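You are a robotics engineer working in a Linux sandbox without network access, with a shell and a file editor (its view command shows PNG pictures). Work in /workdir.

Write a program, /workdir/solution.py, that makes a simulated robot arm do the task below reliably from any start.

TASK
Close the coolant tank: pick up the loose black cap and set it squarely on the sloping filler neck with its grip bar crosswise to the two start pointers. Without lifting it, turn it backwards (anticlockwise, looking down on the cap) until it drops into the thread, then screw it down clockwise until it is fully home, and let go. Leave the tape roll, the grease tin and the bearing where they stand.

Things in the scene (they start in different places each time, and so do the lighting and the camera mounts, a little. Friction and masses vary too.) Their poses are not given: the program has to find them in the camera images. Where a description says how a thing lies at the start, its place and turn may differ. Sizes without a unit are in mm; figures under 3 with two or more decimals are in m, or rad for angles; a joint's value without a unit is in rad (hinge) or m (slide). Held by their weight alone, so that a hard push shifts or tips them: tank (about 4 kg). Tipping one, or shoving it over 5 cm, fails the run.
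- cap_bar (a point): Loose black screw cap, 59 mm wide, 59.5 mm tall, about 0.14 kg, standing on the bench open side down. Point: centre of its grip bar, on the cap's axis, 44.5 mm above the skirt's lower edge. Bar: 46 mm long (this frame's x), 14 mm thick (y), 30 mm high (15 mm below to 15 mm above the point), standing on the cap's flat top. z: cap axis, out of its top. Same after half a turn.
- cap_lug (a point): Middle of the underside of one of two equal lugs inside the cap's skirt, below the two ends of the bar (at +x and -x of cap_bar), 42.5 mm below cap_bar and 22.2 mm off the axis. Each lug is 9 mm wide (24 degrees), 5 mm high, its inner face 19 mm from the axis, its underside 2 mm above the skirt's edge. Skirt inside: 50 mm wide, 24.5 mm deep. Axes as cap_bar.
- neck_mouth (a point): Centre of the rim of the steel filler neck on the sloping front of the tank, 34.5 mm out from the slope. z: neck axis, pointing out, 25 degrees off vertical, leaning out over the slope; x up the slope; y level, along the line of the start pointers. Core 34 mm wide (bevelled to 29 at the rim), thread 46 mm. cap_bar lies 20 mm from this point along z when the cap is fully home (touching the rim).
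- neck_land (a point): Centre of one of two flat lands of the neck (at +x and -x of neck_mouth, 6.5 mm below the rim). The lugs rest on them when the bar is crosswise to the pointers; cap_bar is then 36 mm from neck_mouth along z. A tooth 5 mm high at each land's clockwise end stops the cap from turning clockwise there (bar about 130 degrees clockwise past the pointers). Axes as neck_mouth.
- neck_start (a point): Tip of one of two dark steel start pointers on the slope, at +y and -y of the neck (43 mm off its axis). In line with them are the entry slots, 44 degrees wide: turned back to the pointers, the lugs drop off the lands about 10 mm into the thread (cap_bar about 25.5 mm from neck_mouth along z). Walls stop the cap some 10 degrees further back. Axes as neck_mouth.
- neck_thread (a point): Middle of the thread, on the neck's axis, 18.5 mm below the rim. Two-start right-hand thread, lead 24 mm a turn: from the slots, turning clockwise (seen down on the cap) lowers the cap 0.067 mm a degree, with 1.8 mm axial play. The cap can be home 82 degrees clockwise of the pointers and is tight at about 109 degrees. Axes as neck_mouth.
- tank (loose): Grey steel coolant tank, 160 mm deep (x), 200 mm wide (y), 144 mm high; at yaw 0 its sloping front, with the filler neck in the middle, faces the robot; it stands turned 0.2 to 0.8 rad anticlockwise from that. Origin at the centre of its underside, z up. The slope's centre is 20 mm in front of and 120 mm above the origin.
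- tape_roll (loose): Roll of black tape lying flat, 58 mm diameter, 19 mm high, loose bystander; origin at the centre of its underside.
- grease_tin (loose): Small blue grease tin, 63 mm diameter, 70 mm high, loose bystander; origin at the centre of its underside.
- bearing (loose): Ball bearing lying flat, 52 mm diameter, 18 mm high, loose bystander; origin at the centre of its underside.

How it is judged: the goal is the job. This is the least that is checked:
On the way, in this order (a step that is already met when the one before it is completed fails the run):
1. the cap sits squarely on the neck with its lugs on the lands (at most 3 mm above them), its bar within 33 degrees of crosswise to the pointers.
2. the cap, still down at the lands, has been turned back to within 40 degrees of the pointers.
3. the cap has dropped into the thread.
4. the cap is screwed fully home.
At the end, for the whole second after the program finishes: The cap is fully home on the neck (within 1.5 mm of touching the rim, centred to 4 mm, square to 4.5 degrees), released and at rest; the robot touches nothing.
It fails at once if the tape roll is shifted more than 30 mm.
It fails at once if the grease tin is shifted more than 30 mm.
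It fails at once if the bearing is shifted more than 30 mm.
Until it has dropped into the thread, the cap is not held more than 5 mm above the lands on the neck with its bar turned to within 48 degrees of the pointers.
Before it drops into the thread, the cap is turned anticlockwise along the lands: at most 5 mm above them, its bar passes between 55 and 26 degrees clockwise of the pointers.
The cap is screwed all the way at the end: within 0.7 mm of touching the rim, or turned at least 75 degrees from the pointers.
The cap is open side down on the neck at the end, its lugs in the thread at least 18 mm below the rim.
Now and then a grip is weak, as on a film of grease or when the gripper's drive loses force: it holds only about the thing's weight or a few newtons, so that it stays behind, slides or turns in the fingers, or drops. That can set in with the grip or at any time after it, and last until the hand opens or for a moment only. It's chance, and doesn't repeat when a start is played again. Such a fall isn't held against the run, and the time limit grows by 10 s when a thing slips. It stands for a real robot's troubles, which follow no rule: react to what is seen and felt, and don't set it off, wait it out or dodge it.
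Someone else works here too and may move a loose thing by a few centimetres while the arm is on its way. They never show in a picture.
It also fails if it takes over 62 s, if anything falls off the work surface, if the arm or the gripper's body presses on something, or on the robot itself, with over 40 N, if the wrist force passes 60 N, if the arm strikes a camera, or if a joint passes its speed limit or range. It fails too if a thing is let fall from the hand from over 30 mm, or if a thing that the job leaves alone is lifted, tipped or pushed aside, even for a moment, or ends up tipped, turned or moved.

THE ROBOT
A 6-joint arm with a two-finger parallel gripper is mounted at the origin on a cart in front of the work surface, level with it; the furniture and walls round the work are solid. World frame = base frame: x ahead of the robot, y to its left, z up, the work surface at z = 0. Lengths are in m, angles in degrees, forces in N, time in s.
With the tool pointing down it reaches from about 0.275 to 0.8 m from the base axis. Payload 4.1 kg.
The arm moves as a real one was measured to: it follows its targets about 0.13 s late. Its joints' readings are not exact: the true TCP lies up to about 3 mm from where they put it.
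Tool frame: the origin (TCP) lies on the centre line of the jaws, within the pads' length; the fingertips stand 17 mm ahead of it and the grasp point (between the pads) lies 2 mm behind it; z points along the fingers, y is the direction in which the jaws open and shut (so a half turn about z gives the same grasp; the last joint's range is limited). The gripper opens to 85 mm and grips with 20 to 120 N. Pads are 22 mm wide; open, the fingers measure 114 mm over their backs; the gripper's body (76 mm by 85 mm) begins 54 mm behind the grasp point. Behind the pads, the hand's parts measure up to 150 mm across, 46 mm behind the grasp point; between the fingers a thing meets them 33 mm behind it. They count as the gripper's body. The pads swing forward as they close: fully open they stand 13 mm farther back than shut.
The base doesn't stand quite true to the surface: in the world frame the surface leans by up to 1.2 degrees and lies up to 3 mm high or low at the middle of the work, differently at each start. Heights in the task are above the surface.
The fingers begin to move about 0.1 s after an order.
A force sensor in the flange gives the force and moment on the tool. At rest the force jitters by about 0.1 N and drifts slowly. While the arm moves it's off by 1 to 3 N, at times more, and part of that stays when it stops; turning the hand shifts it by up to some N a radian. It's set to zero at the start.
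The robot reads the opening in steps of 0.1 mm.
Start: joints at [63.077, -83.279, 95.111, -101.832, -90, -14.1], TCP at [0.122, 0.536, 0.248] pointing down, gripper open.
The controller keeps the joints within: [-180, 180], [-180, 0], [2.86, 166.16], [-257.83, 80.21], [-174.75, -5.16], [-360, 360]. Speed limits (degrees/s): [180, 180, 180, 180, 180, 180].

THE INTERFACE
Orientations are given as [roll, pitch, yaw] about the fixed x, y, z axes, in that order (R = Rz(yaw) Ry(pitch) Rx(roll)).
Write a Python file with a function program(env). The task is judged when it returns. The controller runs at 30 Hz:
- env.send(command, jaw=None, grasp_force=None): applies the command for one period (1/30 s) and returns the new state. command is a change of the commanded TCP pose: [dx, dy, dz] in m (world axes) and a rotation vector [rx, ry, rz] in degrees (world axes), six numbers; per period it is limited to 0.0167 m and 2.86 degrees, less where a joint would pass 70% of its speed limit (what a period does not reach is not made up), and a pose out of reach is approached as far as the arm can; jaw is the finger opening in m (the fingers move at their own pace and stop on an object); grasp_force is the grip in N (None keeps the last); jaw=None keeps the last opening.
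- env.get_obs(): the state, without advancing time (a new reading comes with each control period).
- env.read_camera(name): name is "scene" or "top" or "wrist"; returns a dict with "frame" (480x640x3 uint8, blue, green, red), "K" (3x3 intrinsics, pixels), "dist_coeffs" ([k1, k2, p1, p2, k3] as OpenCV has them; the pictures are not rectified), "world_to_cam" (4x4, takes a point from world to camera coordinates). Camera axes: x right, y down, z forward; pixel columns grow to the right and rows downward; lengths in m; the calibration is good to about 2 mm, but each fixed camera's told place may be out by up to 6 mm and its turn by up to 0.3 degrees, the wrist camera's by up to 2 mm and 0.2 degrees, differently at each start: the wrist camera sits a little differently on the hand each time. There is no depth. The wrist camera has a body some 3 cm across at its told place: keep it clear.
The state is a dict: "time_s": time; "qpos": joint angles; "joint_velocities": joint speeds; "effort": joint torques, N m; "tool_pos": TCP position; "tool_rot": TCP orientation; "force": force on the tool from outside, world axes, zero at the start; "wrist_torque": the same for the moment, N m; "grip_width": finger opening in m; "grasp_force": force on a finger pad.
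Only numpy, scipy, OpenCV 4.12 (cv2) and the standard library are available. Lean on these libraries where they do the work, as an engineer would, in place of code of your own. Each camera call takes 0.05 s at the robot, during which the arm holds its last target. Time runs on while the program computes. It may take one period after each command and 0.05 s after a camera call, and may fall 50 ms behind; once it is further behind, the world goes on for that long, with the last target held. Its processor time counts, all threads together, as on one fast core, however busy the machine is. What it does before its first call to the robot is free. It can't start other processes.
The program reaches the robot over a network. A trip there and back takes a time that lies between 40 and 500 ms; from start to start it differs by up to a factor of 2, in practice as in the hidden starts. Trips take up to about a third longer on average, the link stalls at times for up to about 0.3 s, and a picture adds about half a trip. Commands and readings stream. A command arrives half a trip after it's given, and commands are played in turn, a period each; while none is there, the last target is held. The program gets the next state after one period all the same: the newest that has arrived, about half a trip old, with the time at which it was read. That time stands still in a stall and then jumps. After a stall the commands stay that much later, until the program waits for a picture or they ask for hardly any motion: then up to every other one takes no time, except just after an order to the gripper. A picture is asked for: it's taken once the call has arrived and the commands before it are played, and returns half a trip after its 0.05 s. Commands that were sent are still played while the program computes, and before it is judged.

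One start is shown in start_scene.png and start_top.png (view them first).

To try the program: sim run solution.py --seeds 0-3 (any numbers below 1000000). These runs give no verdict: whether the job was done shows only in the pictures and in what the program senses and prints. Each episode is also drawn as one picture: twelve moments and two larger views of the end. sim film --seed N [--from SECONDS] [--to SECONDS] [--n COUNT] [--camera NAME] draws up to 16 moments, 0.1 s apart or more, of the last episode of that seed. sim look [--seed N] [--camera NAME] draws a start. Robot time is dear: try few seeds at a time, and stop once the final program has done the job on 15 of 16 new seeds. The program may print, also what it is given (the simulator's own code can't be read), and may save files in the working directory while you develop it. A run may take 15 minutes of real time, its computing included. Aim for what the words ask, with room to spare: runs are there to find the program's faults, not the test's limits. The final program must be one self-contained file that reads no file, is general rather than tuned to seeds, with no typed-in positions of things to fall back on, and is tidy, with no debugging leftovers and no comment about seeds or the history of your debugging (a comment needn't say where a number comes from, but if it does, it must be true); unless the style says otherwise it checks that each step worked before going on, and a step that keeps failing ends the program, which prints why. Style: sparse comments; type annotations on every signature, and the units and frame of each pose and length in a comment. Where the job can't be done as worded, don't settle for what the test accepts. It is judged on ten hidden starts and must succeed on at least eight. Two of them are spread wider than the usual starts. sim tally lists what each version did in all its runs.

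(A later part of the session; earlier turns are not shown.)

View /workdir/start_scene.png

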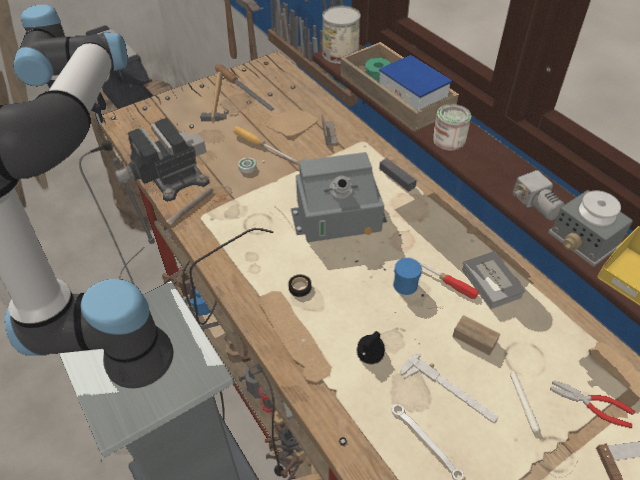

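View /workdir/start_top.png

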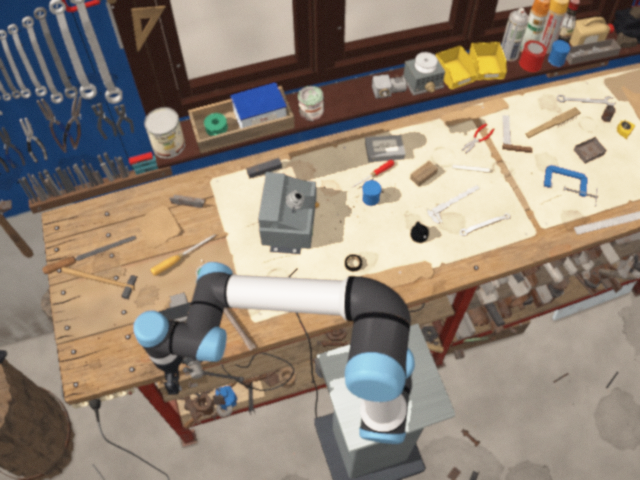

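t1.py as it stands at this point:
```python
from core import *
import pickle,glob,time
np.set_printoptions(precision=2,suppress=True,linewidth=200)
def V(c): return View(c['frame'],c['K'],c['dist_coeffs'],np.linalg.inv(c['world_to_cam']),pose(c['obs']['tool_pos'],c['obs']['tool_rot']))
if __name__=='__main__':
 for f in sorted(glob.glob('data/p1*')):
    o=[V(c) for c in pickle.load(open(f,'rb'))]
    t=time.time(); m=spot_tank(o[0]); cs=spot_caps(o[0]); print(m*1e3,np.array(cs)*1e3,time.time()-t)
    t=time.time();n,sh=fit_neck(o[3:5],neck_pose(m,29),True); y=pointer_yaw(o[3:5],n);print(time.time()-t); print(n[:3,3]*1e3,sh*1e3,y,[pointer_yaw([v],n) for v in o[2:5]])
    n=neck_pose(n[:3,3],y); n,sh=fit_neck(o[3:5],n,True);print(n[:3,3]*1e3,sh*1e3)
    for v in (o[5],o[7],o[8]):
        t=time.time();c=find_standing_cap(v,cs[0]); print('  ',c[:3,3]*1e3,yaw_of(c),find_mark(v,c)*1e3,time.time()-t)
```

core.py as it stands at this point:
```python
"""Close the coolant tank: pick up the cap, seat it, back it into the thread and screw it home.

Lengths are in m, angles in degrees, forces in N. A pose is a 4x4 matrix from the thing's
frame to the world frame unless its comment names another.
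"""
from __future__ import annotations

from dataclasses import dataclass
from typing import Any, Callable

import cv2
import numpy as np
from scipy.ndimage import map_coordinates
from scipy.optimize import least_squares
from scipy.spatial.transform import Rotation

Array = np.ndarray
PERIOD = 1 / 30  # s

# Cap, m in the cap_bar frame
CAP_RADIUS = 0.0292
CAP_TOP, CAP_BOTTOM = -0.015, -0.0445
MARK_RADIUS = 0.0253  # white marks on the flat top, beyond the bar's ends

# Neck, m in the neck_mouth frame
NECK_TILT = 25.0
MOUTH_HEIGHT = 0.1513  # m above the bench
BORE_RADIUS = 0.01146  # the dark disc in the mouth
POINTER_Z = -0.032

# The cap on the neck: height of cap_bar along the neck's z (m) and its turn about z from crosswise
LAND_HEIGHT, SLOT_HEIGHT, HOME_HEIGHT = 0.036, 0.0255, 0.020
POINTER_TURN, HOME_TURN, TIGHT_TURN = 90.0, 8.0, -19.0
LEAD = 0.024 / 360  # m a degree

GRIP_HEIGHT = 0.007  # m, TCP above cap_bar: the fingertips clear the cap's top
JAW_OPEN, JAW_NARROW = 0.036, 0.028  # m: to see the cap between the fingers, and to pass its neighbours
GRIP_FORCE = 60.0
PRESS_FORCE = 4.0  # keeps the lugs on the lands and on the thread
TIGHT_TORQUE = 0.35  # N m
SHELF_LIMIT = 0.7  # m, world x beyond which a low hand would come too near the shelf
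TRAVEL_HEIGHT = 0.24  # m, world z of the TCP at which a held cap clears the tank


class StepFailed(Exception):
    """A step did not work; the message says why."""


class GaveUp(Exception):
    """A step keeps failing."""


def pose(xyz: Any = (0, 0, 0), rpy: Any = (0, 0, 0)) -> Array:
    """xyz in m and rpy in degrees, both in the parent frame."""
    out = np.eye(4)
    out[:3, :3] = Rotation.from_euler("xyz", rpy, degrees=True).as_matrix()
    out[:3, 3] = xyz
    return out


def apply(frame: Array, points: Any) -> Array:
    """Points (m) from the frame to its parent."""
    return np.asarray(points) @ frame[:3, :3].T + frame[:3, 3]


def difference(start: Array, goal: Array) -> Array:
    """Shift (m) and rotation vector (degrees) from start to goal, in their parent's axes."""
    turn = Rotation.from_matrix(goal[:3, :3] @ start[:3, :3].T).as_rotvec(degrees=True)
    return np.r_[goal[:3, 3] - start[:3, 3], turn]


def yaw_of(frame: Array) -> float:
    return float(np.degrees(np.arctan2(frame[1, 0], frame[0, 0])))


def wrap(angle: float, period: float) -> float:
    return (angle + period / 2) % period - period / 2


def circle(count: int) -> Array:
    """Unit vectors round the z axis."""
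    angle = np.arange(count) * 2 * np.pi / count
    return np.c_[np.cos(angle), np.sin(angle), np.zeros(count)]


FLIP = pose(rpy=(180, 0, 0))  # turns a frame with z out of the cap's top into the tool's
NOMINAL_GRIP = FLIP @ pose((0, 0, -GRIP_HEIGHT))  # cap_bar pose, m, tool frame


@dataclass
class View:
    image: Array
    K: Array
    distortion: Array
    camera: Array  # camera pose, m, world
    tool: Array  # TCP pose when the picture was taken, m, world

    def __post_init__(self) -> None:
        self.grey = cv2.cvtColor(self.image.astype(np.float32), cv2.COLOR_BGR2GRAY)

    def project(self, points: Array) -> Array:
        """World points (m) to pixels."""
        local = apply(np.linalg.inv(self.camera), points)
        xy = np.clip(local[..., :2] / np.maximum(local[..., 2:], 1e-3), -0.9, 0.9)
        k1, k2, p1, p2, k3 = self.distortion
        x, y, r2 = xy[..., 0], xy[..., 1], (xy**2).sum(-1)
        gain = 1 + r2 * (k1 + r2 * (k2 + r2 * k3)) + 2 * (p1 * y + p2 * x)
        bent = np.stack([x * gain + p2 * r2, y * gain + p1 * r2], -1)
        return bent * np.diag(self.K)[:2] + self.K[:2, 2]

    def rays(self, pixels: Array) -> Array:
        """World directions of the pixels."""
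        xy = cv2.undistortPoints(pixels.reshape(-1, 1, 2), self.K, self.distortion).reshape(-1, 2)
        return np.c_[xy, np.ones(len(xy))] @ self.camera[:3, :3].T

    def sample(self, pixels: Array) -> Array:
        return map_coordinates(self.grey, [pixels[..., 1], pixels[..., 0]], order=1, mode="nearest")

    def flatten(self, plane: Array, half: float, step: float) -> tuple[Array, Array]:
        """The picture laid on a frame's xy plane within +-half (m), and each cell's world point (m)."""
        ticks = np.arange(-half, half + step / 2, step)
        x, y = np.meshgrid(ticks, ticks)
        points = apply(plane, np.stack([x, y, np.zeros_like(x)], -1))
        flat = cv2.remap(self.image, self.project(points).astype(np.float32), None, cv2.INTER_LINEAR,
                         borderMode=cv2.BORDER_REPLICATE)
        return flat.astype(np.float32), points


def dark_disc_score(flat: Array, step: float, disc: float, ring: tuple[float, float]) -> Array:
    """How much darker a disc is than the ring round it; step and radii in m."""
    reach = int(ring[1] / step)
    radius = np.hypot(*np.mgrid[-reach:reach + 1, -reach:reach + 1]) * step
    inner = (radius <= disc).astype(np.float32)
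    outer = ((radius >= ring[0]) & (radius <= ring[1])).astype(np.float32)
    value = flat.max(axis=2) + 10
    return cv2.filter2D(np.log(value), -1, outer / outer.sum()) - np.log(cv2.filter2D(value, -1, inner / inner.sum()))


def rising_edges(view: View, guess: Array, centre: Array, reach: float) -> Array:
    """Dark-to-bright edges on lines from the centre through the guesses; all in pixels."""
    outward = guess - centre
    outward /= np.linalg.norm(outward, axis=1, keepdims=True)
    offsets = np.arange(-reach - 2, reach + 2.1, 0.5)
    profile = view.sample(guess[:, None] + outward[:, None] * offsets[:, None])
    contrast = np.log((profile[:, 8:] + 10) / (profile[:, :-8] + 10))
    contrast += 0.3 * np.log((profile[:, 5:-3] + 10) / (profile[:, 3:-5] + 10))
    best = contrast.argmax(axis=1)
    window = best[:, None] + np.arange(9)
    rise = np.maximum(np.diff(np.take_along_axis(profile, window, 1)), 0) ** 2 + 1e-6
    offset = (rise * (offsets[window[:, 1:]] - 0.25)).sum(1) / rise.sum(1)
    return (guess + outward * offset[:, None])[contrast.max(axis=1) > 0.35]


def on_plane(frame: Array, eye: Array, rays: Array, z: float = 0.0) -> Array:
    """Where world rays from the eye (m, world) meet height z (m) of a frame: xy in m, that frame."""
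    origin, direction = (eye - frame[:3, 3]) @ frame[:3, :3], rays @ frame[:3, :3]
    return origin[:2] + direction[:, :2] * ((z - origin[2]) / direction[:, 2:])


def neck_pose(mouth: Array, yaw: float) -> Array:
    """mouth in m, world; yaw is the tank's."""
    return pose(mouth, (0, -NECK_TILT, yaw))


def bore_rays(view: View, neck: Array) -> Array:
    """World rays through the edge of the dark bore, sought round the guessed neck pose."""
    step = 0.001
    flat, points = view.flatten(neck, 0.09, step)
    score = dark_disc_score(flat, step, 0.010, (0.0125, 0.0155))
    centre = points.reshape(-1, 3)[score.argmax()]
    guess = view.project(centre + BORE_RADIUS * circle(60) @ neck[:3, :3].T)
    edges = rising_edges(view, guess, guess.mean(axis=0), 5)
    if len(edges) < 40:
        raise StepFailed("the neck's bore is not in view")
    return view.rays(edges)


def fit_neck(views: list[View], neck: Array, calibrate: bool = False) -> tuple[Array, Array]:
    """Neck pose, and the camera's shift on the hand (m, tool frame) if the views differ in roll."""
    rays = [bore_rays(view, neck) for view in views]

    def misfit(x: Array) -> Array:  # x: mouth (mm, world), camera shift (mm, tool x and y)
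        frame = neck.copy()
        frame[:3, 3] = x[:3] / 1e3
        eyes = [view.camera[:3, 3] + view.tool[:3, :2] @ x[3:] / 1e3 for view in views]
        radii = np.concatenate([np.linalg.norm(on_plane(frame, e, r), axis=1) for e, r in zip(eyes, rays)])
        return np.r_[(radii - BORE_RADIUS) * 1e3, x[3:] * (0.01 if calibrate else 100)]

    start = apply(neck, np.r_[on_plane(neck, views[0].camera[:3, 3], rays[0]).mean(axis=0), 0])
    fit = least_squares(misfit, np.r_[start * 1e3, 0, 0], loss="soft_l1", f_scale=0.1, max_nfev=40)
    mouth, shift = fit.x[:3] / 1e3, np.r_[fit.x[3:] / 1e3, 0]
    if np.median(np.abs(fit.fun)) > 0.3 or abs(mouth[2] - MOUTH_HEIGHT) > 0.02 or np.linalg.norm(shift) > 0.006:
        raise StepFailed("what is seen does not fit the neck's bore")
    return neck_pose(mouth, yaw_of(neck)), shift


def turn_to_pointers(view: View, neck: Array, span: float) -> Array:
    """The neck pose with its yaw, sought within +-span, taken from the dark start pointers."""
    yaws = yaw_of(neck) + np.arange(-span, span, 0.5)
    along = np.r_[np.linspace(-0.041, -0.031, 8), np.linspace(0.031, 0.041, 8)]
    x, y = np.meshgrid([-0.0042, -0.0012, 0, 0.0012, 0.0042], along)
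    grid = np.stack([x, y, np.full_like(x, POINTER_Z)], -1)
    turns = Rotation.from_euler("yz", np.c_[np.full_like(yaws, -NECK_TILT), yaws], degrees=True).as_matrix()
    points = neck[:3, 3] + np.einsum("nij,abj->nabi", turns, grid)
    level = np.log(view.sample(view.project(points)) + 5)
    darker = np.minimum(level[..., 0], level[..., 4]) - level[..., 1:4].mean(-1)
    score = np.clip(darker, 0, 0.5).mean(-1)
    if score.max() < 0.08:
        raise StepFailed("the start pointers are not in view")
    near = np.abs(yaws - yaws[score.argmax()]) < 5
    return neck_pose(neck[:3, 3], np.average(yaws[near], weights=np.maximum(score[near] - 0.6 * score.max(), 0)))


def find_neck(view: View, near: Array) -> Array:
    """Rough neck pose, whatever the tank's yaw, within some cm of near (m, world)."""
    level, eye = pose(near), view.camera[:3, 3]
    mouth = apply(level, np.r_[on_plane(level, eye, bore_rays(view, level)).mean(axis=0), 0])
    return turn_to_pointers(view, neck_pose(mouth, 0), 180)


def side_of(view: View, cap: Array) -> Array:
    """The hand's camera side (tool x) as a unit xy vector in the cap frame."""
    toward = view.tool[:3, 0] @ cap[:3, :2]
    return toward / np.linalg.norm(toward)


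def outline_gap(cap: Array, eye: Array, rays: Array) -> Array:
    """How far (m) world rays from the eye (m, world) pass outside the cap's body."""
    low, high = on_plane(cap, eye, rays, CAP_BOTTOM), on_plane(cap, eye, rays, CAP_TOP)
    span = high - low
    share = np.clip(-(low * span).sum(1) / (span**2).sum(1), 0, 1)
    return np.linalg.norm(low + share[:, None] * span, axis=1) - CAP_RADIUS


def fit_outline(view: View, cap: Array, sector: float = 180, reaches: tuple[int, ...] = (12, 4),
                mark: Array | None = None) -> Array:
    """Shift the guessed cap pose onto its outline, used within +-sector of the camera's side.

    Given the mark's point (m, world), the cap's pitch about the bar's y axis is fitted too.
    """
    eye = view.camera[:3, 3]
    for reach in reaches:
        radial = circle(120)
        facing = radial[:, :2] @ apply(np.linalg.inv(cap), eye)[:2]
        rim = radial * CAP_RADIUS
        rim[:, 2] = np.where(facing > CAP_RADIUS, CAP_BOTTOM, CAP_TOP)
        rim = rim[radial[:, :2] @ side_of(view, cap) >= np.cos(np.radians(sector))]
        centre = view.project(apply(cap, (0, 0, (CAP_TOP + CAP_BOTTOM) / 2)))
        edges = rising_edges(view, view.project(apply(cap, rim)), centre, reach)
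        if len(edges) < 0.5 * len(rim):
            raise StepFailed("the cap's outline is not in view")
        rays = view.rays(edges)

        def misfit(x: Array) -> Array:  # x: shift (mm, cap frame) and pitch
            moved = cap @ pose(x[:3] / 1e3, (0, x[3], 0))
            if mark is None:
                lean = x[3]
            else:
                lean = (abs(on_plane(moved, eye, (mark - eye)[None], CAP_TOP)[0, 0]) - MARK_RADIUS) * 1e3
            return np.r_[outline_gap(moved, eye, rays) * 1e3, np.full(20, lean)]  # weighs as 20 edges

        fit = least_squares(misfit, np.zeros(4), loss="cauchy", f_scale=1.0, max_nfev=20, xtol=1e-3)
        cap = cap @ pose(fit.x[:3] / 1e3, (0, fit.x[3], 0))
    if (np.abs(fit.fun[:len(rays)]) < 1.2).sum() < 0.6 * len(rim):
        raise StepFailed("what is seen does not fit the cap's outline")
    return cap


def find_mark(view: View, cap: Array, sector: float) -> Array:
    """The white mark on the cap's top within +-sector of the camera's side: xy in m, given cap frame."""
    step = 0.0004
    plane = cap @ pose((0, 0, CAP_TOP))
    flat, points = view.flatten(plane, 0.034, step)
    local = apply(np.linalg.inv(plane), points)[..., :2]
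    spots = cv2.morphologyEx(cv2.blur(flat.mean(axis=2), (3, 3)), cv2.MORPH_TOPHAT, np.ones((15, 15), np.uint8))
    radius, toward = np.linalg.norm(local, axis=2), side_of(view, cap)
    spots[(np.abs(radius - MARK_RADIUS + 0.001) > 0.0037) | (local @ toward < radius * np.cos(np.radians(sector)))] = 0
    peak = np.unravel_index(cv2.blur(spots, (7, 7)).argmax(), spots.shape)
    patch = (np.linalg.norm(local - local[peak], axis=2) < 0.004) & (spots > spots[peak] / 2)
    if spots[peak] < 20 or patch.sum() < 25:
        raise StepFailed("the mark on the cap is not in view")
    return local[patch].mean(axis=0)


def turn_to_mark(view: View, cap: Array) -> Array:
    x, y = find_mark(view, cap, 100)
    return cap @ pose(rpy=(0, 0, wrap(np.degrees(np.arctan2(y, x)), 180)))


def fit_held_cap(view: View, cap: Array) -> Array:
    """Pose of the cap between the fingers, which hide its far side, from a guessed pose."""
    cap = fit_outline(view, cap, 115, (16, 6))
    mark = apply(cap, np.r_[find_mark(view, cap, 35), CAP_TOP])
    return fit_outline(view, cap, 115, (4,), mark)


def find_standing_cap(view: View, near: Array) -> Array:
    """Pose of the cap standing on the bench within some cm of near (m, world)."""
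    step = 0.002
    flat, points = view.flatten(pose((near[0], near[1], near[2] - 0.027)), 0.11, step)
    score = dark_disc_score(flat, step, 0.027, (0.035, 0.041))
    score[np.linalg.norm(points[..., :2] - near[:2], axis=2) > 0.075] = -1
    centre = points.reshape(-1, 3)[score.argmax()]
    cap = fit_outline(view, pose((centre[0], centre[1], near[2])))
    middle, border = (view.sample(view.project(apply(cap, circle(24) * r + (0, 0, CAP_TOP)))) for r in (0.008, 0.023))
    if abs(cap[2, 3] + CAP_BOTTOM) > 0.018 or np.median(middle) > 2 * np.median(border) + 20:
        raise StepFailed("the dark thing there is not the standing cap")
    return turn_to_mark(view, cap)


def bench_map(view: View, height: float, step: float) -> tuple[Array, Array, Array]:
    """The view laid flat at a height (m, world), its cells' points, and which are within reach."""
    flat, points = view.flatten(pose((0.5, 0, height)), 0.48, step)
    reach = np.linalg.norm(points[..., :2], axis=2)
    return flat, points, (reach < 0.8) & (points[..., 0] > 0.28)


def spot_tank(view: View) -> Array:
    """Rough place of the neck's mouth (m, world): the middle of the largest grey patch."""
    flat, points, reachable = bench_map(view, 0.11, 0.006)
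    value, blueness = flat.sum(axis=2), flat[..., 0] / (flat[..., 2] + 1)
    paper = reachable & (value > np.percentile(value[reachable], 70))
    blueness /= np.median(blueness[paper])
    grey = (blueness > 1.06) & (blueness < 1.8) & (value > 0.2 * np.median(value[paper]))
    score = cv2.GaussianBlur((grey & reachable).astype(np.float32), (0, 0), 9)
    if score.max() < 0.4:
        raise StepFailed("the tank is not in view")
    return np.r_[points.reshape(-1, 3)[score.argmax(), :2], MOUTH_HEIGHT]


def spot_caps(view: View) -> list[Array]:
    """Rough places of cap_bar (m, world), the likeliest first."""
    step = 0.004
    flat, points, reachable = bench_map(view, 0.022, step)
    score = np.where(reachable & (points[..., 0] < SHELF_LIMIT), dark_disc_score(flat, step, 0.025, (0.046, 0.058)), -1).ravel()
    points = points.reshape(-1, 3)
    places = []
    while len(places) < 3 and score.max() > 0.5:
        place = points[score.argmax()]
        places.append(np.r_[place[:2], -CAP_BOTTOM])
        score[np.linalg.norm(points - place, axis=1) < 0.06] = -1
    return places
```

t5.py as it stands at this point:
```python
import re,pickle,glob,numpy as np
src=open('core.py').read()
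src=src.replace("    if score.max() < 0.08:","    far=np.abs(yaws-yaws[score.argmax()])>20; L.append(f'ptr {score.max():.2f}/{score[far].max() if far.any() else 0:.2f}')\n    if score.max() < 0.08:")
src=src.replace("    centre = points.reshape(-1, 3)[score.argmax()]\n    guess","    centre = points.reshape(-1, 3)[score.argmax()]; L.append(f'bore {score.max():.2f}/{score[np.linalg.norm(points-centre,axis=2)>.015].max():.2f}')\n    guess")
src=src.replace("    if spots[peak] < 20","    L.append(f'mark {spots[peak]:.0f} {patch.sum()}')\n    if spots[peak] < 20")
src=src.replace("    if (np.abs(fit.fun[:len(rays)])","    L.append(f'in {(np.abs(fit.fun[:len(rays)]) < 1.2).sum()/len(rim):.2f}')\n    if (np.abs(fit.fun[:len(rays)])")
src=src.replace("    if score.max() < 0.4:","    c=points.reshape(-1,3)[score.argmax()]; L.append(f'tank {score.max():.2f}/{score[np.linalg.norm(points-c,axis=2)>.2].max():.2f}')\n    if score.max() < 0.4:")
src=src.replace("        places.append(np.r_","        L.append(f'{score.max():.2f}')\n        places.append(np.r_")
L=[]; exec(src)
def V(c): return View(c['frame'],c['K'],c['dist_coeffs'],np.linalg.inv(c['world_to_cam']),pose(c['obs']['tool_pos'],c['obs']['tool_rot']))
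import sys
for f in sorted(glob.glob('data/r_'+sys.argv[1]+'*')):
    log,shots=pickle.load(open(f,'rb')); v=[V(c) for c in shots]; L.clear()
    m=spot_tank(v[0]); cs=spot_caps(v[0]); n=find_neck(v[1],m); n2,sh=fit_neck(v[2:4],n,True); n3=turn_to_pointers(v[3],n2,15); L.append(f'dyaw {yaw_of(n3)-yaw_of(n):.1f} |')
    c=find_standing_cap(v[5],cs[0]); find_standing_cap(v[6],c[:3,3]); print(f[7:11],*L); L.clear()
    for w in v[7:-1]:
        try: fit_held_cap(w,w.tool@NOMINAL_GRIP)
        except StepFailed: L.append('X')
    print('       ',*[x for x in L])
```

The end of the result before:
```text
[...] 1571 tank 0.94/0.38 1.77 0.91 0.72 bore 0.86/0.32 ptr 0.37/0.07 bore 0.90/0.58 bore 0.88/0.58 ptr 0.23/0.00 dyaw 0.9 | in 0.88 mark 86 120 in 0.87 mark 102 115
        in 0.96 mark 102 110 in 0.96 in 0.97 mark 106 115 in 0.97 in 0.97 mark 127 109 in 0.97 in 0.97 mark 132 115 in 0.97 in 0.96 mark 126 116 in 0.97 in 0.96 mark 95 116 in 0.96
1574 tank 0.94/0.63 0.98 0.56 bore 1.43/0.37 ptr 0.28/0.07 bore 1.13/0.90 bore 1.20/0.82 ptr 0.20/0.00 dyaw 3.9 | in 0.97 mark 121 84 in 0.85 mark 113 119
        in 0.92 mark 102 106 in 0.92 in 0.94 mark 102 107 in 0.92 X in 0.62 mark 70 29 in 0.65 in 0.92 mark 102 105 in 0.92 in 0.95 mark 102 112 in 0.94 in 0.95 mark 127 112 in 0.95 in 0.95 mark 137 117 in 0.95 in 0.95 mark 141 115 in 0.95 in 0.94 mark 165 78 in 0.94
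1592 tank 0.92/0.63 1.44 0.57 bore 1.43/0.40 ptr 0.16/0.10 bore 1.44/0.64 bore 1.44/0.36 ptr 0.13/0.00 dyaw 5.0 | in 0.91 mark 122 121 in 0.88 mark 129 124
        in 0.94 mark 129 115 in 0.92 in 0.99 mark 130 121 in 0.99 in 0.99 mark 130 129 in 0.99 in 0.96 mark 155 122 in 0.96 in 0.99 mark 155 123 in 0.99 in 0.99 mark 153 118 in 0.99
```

```bash
cd /workdir; python3 - <<'E'
from t1 import *
rows=[]
for t in (1592,1574,1571,1532):
    log,shots=pickle.load(open(f'data/r_{t}.pkl','rb')); v=[V(c) for c in shots]
    rows.append(np.hstack([v[1].image,v[2].image,v[3].image]))
cv2.imwrite('m.png',np.vstack(rows))
E
```

View /workdir/m.png

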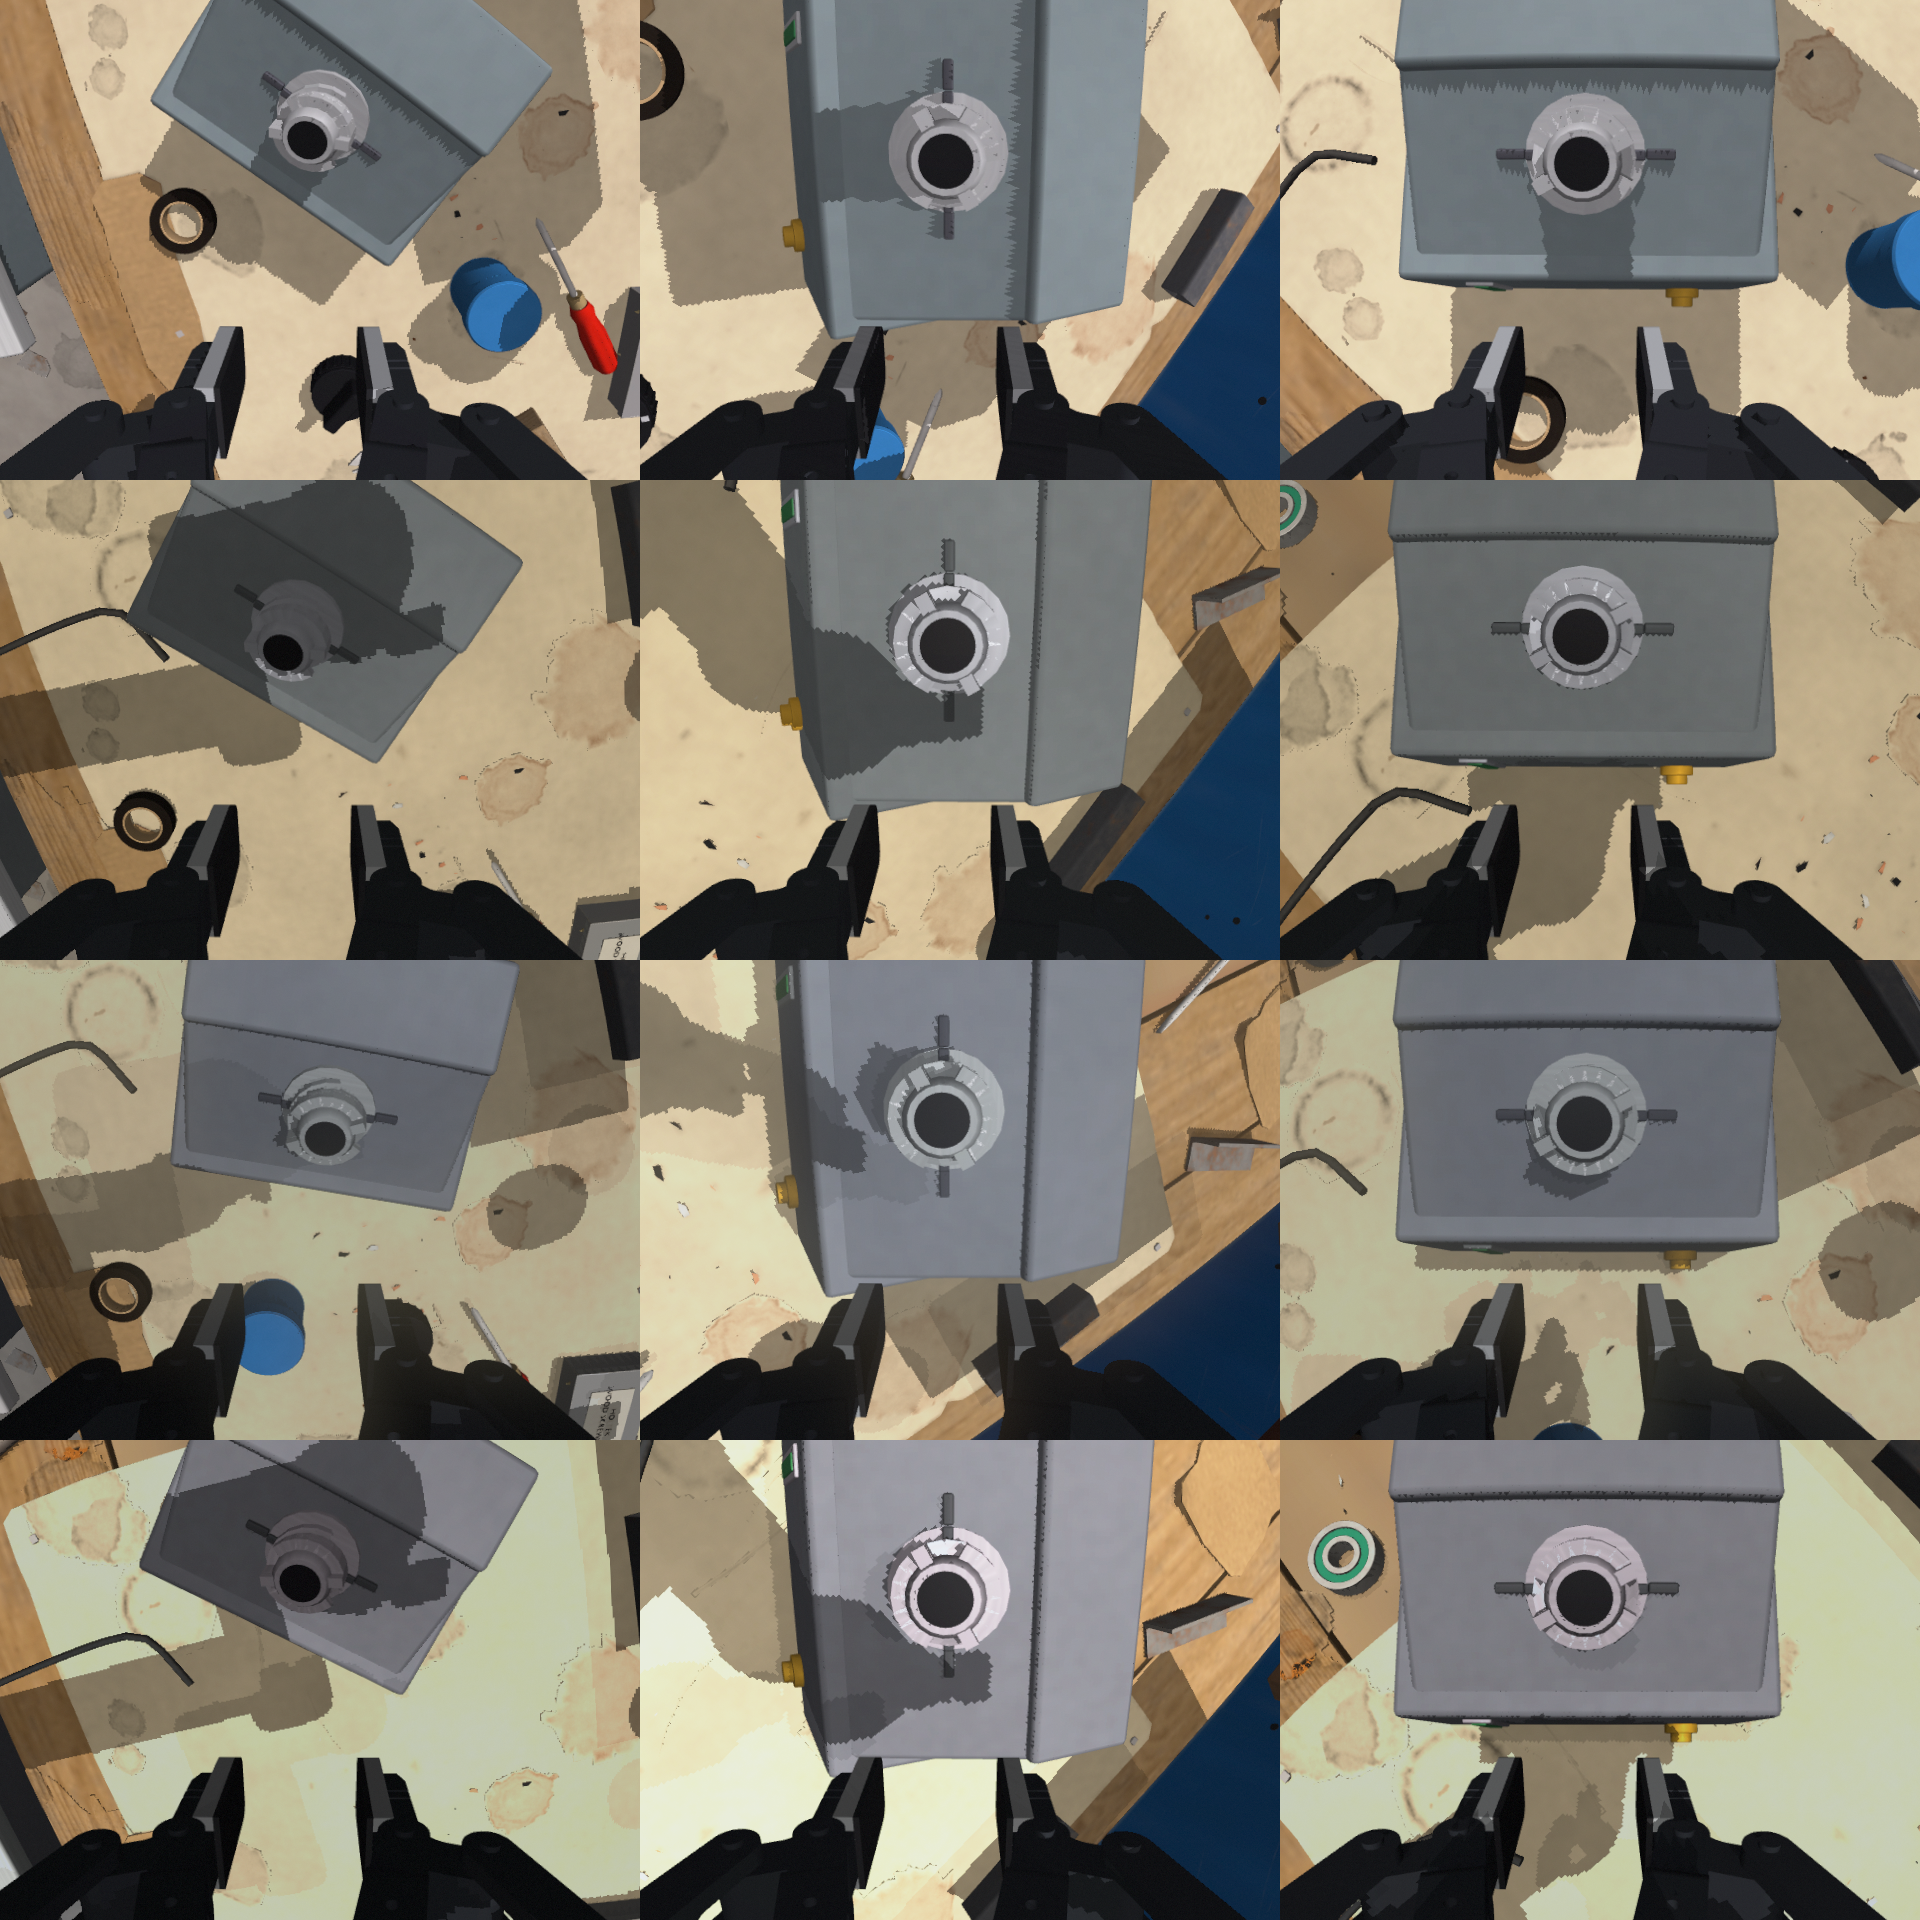

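```bash
cd /workdir; python3 - <<'E'
s=open('core.py').read()
a=s.index("def turn_to_pointers"); b=s.index("def find_neck")
s=s[:a]+'''def turn_to_pointers(view: View, neck: Array, span: float) -> Array:
    """The neck pose with its yaw sought within +-span.

    The dark start pointers tell the yaw roughly, the long edge along the top of the slope finely.
    """
    def levels(yaws: Array, across: Any, along: Array) -> Array:  # across, along: m, neck x and y
        x, y = np.meshgrid(across, along)
        grid = np.stack([x, y, np.full_like(x, POINTER_Z)], -1)
        turns = Rotation.from_euler("yz", np.c_[np.full_like(yaws, -NECK_TILT), yaws], degrees=True).as_matrix()
        points = neck[:3, 3] + grid[None] @ turns.transpose(0, 2, 1)[:, None]
        return np.log(view.sample(view.project(points)) + 5)

    def edge_sharpness(yaws: Array, step: float) -> Array:  # step in m
        profile = levels(yaws, np.arange(0.028, 0.058, step), np.linspace(-0.075, 0.075, 21)).mean(axis=1)
        return np.linalg.norm(np.diff(profile), axis=1)

    yaws = yaw_of(neck) + np.arange(-span, span, 1.5)
    reach = np.linspace(0.031, 0.041, 8)  # m off the axis
    level = levels(yaws, (-0.0045, -0.001, 0.001, 0.0045), np.r_[-reach, reach])
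    middle, sides = level[..., 1:3].mean(-1), level[..., ::3]
    pointers = np.clip((sides.min(-1) + sides.mean(-1)) / 2 - middle, 0, 0.4).mean(-1)
    best = (pointers * edge_sharpness(yaws, 0.0015)).argmax()
    if pointers[best] < 0.08:
        raise StepFailed("the start pointers are not in view")
    yaws = yaws[best] + np.arange(-4, 4.1, 0.25)
    return neck_pose(neck[:3, 3], yaws[edge_sharpness(yaws, 0.0006).argmax()])


'''+s[b:]
a=s.index("def dark_disc_score"); b=s.index("def rising_edges")
s=s[:a]+'''def dark_disc_score(flat: Array, step: float, disc: float, ring: tuple[float, float], parts: int = 1) -> Array:
    """How much darker a disc is than the darkest of the parts of a ring round it; step and radii in m."""
    reach = int(ring[1] / step)
    y, x = np.mgrid[-reach:reach + 1, -reach:reach + 1] * step
    radius, part = np.hypot(x, y), np.floor(np.arctan2(y, x) / (2 * np.pi) * parts) % parts
    value = flat.max(axis=2) + 10

    def mean(image: Array, mask: Array) -> Array:
        return cv2.filter2D(image, -1, (mask / mask.sum()).astype(np.float32))

    around = [mean(np.log(value), (radius >= ring[0]) & (radius <= ring[1]) & (part == k)) for k in range(parts)]
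    return np.min(around, axis=0) - np.log(mean(value, radius <= disc))


'''+s[b:]
s=s.replace("0.010, (0.0125, 0.0155))","0.010, (0.0125, 0.0155), 6)")
open('core.py','w').write(s)
s=open('t5.py').read()
s=s.replace('''src=src.replace("    if score.max() < 0.08:"''','''src=src.replace("    if pointers[best] <","    sc=pointers*edge_sharpness(yaws,.0015); far=np.abs(yaws-yaws[best])>10; L.append(f'ptr {pointers[best]:.2f} x{sc[best]/sc[far].max():.1f}')\\n    if pointers[best] <")
src=src.replace("    if score.max() < 0.08:"''')
s=s.replace("n3=turn_to","v[3].camera[:3,3]+=v[3].tool[:3,:3]@sh; L.append(f'yaw {yaw_of(n):.1f}'); n3=turn_to")
s=s[:s.index("    c=find_standing")]+"    print(f[7:11],*L)\n"
open('t5.py','w').write(s)
E
time python3 t5.py 15; python3 t5.py 132;python3 t5.py 12
```

```text
1531 tank 0.93/0.24 1.07 0.76 0.55 bore 1.03/0.42 ptr 0.40 x10.6 bore 0.96/0.65 bore 1.03/0.15 yaw 43.5 ptr 0.40 x4899.2 dyaw -0.2 |
1532 tank 0.93/0.28 1.65 0.94 0.69 bore 1.24/0.98 ptr 0.34 x9.1 bore 1.09/0.63 bore 1.21/0.34 yaw 50.2 ptr 0.40 x8959.7 dyaw -0.2 |
1534 tank 0.93/0.30 1.11 0.89 0.54 bore 1.24/0.29 ptr 0.18 x3.7 bore 1.12/0.61 bore 1.16/0.27 yaw 48.5 ptr 0.40 x15777.4 dyaw 0.0 |
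1535 tank 0.93/0.45 1.03 0.67 0.54 bore 1.43/0.32 ptr 0.40 x15.0 bore 1.34/0.67 bore 1.42/0.15 yaw 53.5 ptr 0.40 x7628.1 dyaw -0.2 |
1568 tank 0.91/0.17 1.01 0.72 0.52 bore 1.35/0.15 ptr 0.40 x19.7 bore 1.27/0.49 bore 1.31/0.25 yaw 67.8 ptr 0.40 x14536.2 dyaw -0.3 |
1571 tank 0.94/0.38 1.77 0.91 0.72 bore 0.78/0.24 ptr 0.39 x15.9 bore 0.85/0.41 bore 0.81/0.20 yaw 67.2 ptr 0.37 x5843.4 dyaw 0.0 |
1574 tank 0.94/0.63 0.98 0.56 bore 1.24/0.36 ptr 0.34 x3.9 bore 1.05/0.66 bore 1.11/0.28 yaw 45.8 ptr 0.32 x1456.1 dyaw -0.5 |
1592 tank 0.92/0.63 1.44 0.57 bore 1.20/0.18 ptr 0.22 x5.0 bore 1.35/0.42 bore 1.31/0.29 yaw 41.5 ptr 0.30 x375.0 dyaw 0.5 |
1322 tank 0.94/0.68 1.62 0.69 0.65 bore 0.59/0.06 ptr 0.22 x6.0 bore 0.56/0.40 bore 0.81/0.28 yaw 73.2 ptr 0.29 x1558.0 dyaw -0.5 |
1323 tank 0.94/0.54 1.62 0.86 0.66 bore 0.94/0.21 ptr 0.38 x7.6 bore 1.06/0.46 bore 1.09/0.42 yaw 60.8 ptr 0.40 x5596.9 dyaw 0.2 |
1324 tank 0.95/0.45 1.55 0.79 0.72 bore 1.15/0.44 ptr 0.39 x15.1 bore 1.40/0.90 bore 1.39/0.15 yaw 43.8 ptr 0.38 x2541.5 dyaw -0.2 |
1223 tank 0.94/0.55 0.99 0.68 0.50 bore 1.25/0.41 ptr 0.28 x2.5 bore 1.39/0.40 bore 1.42/0.17 yaw 41.2 ptr 0.40 x3194.0 dyaw -0.2 |

real	0m1.483s
user	0m1.970s
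sys	0m0.199s
```

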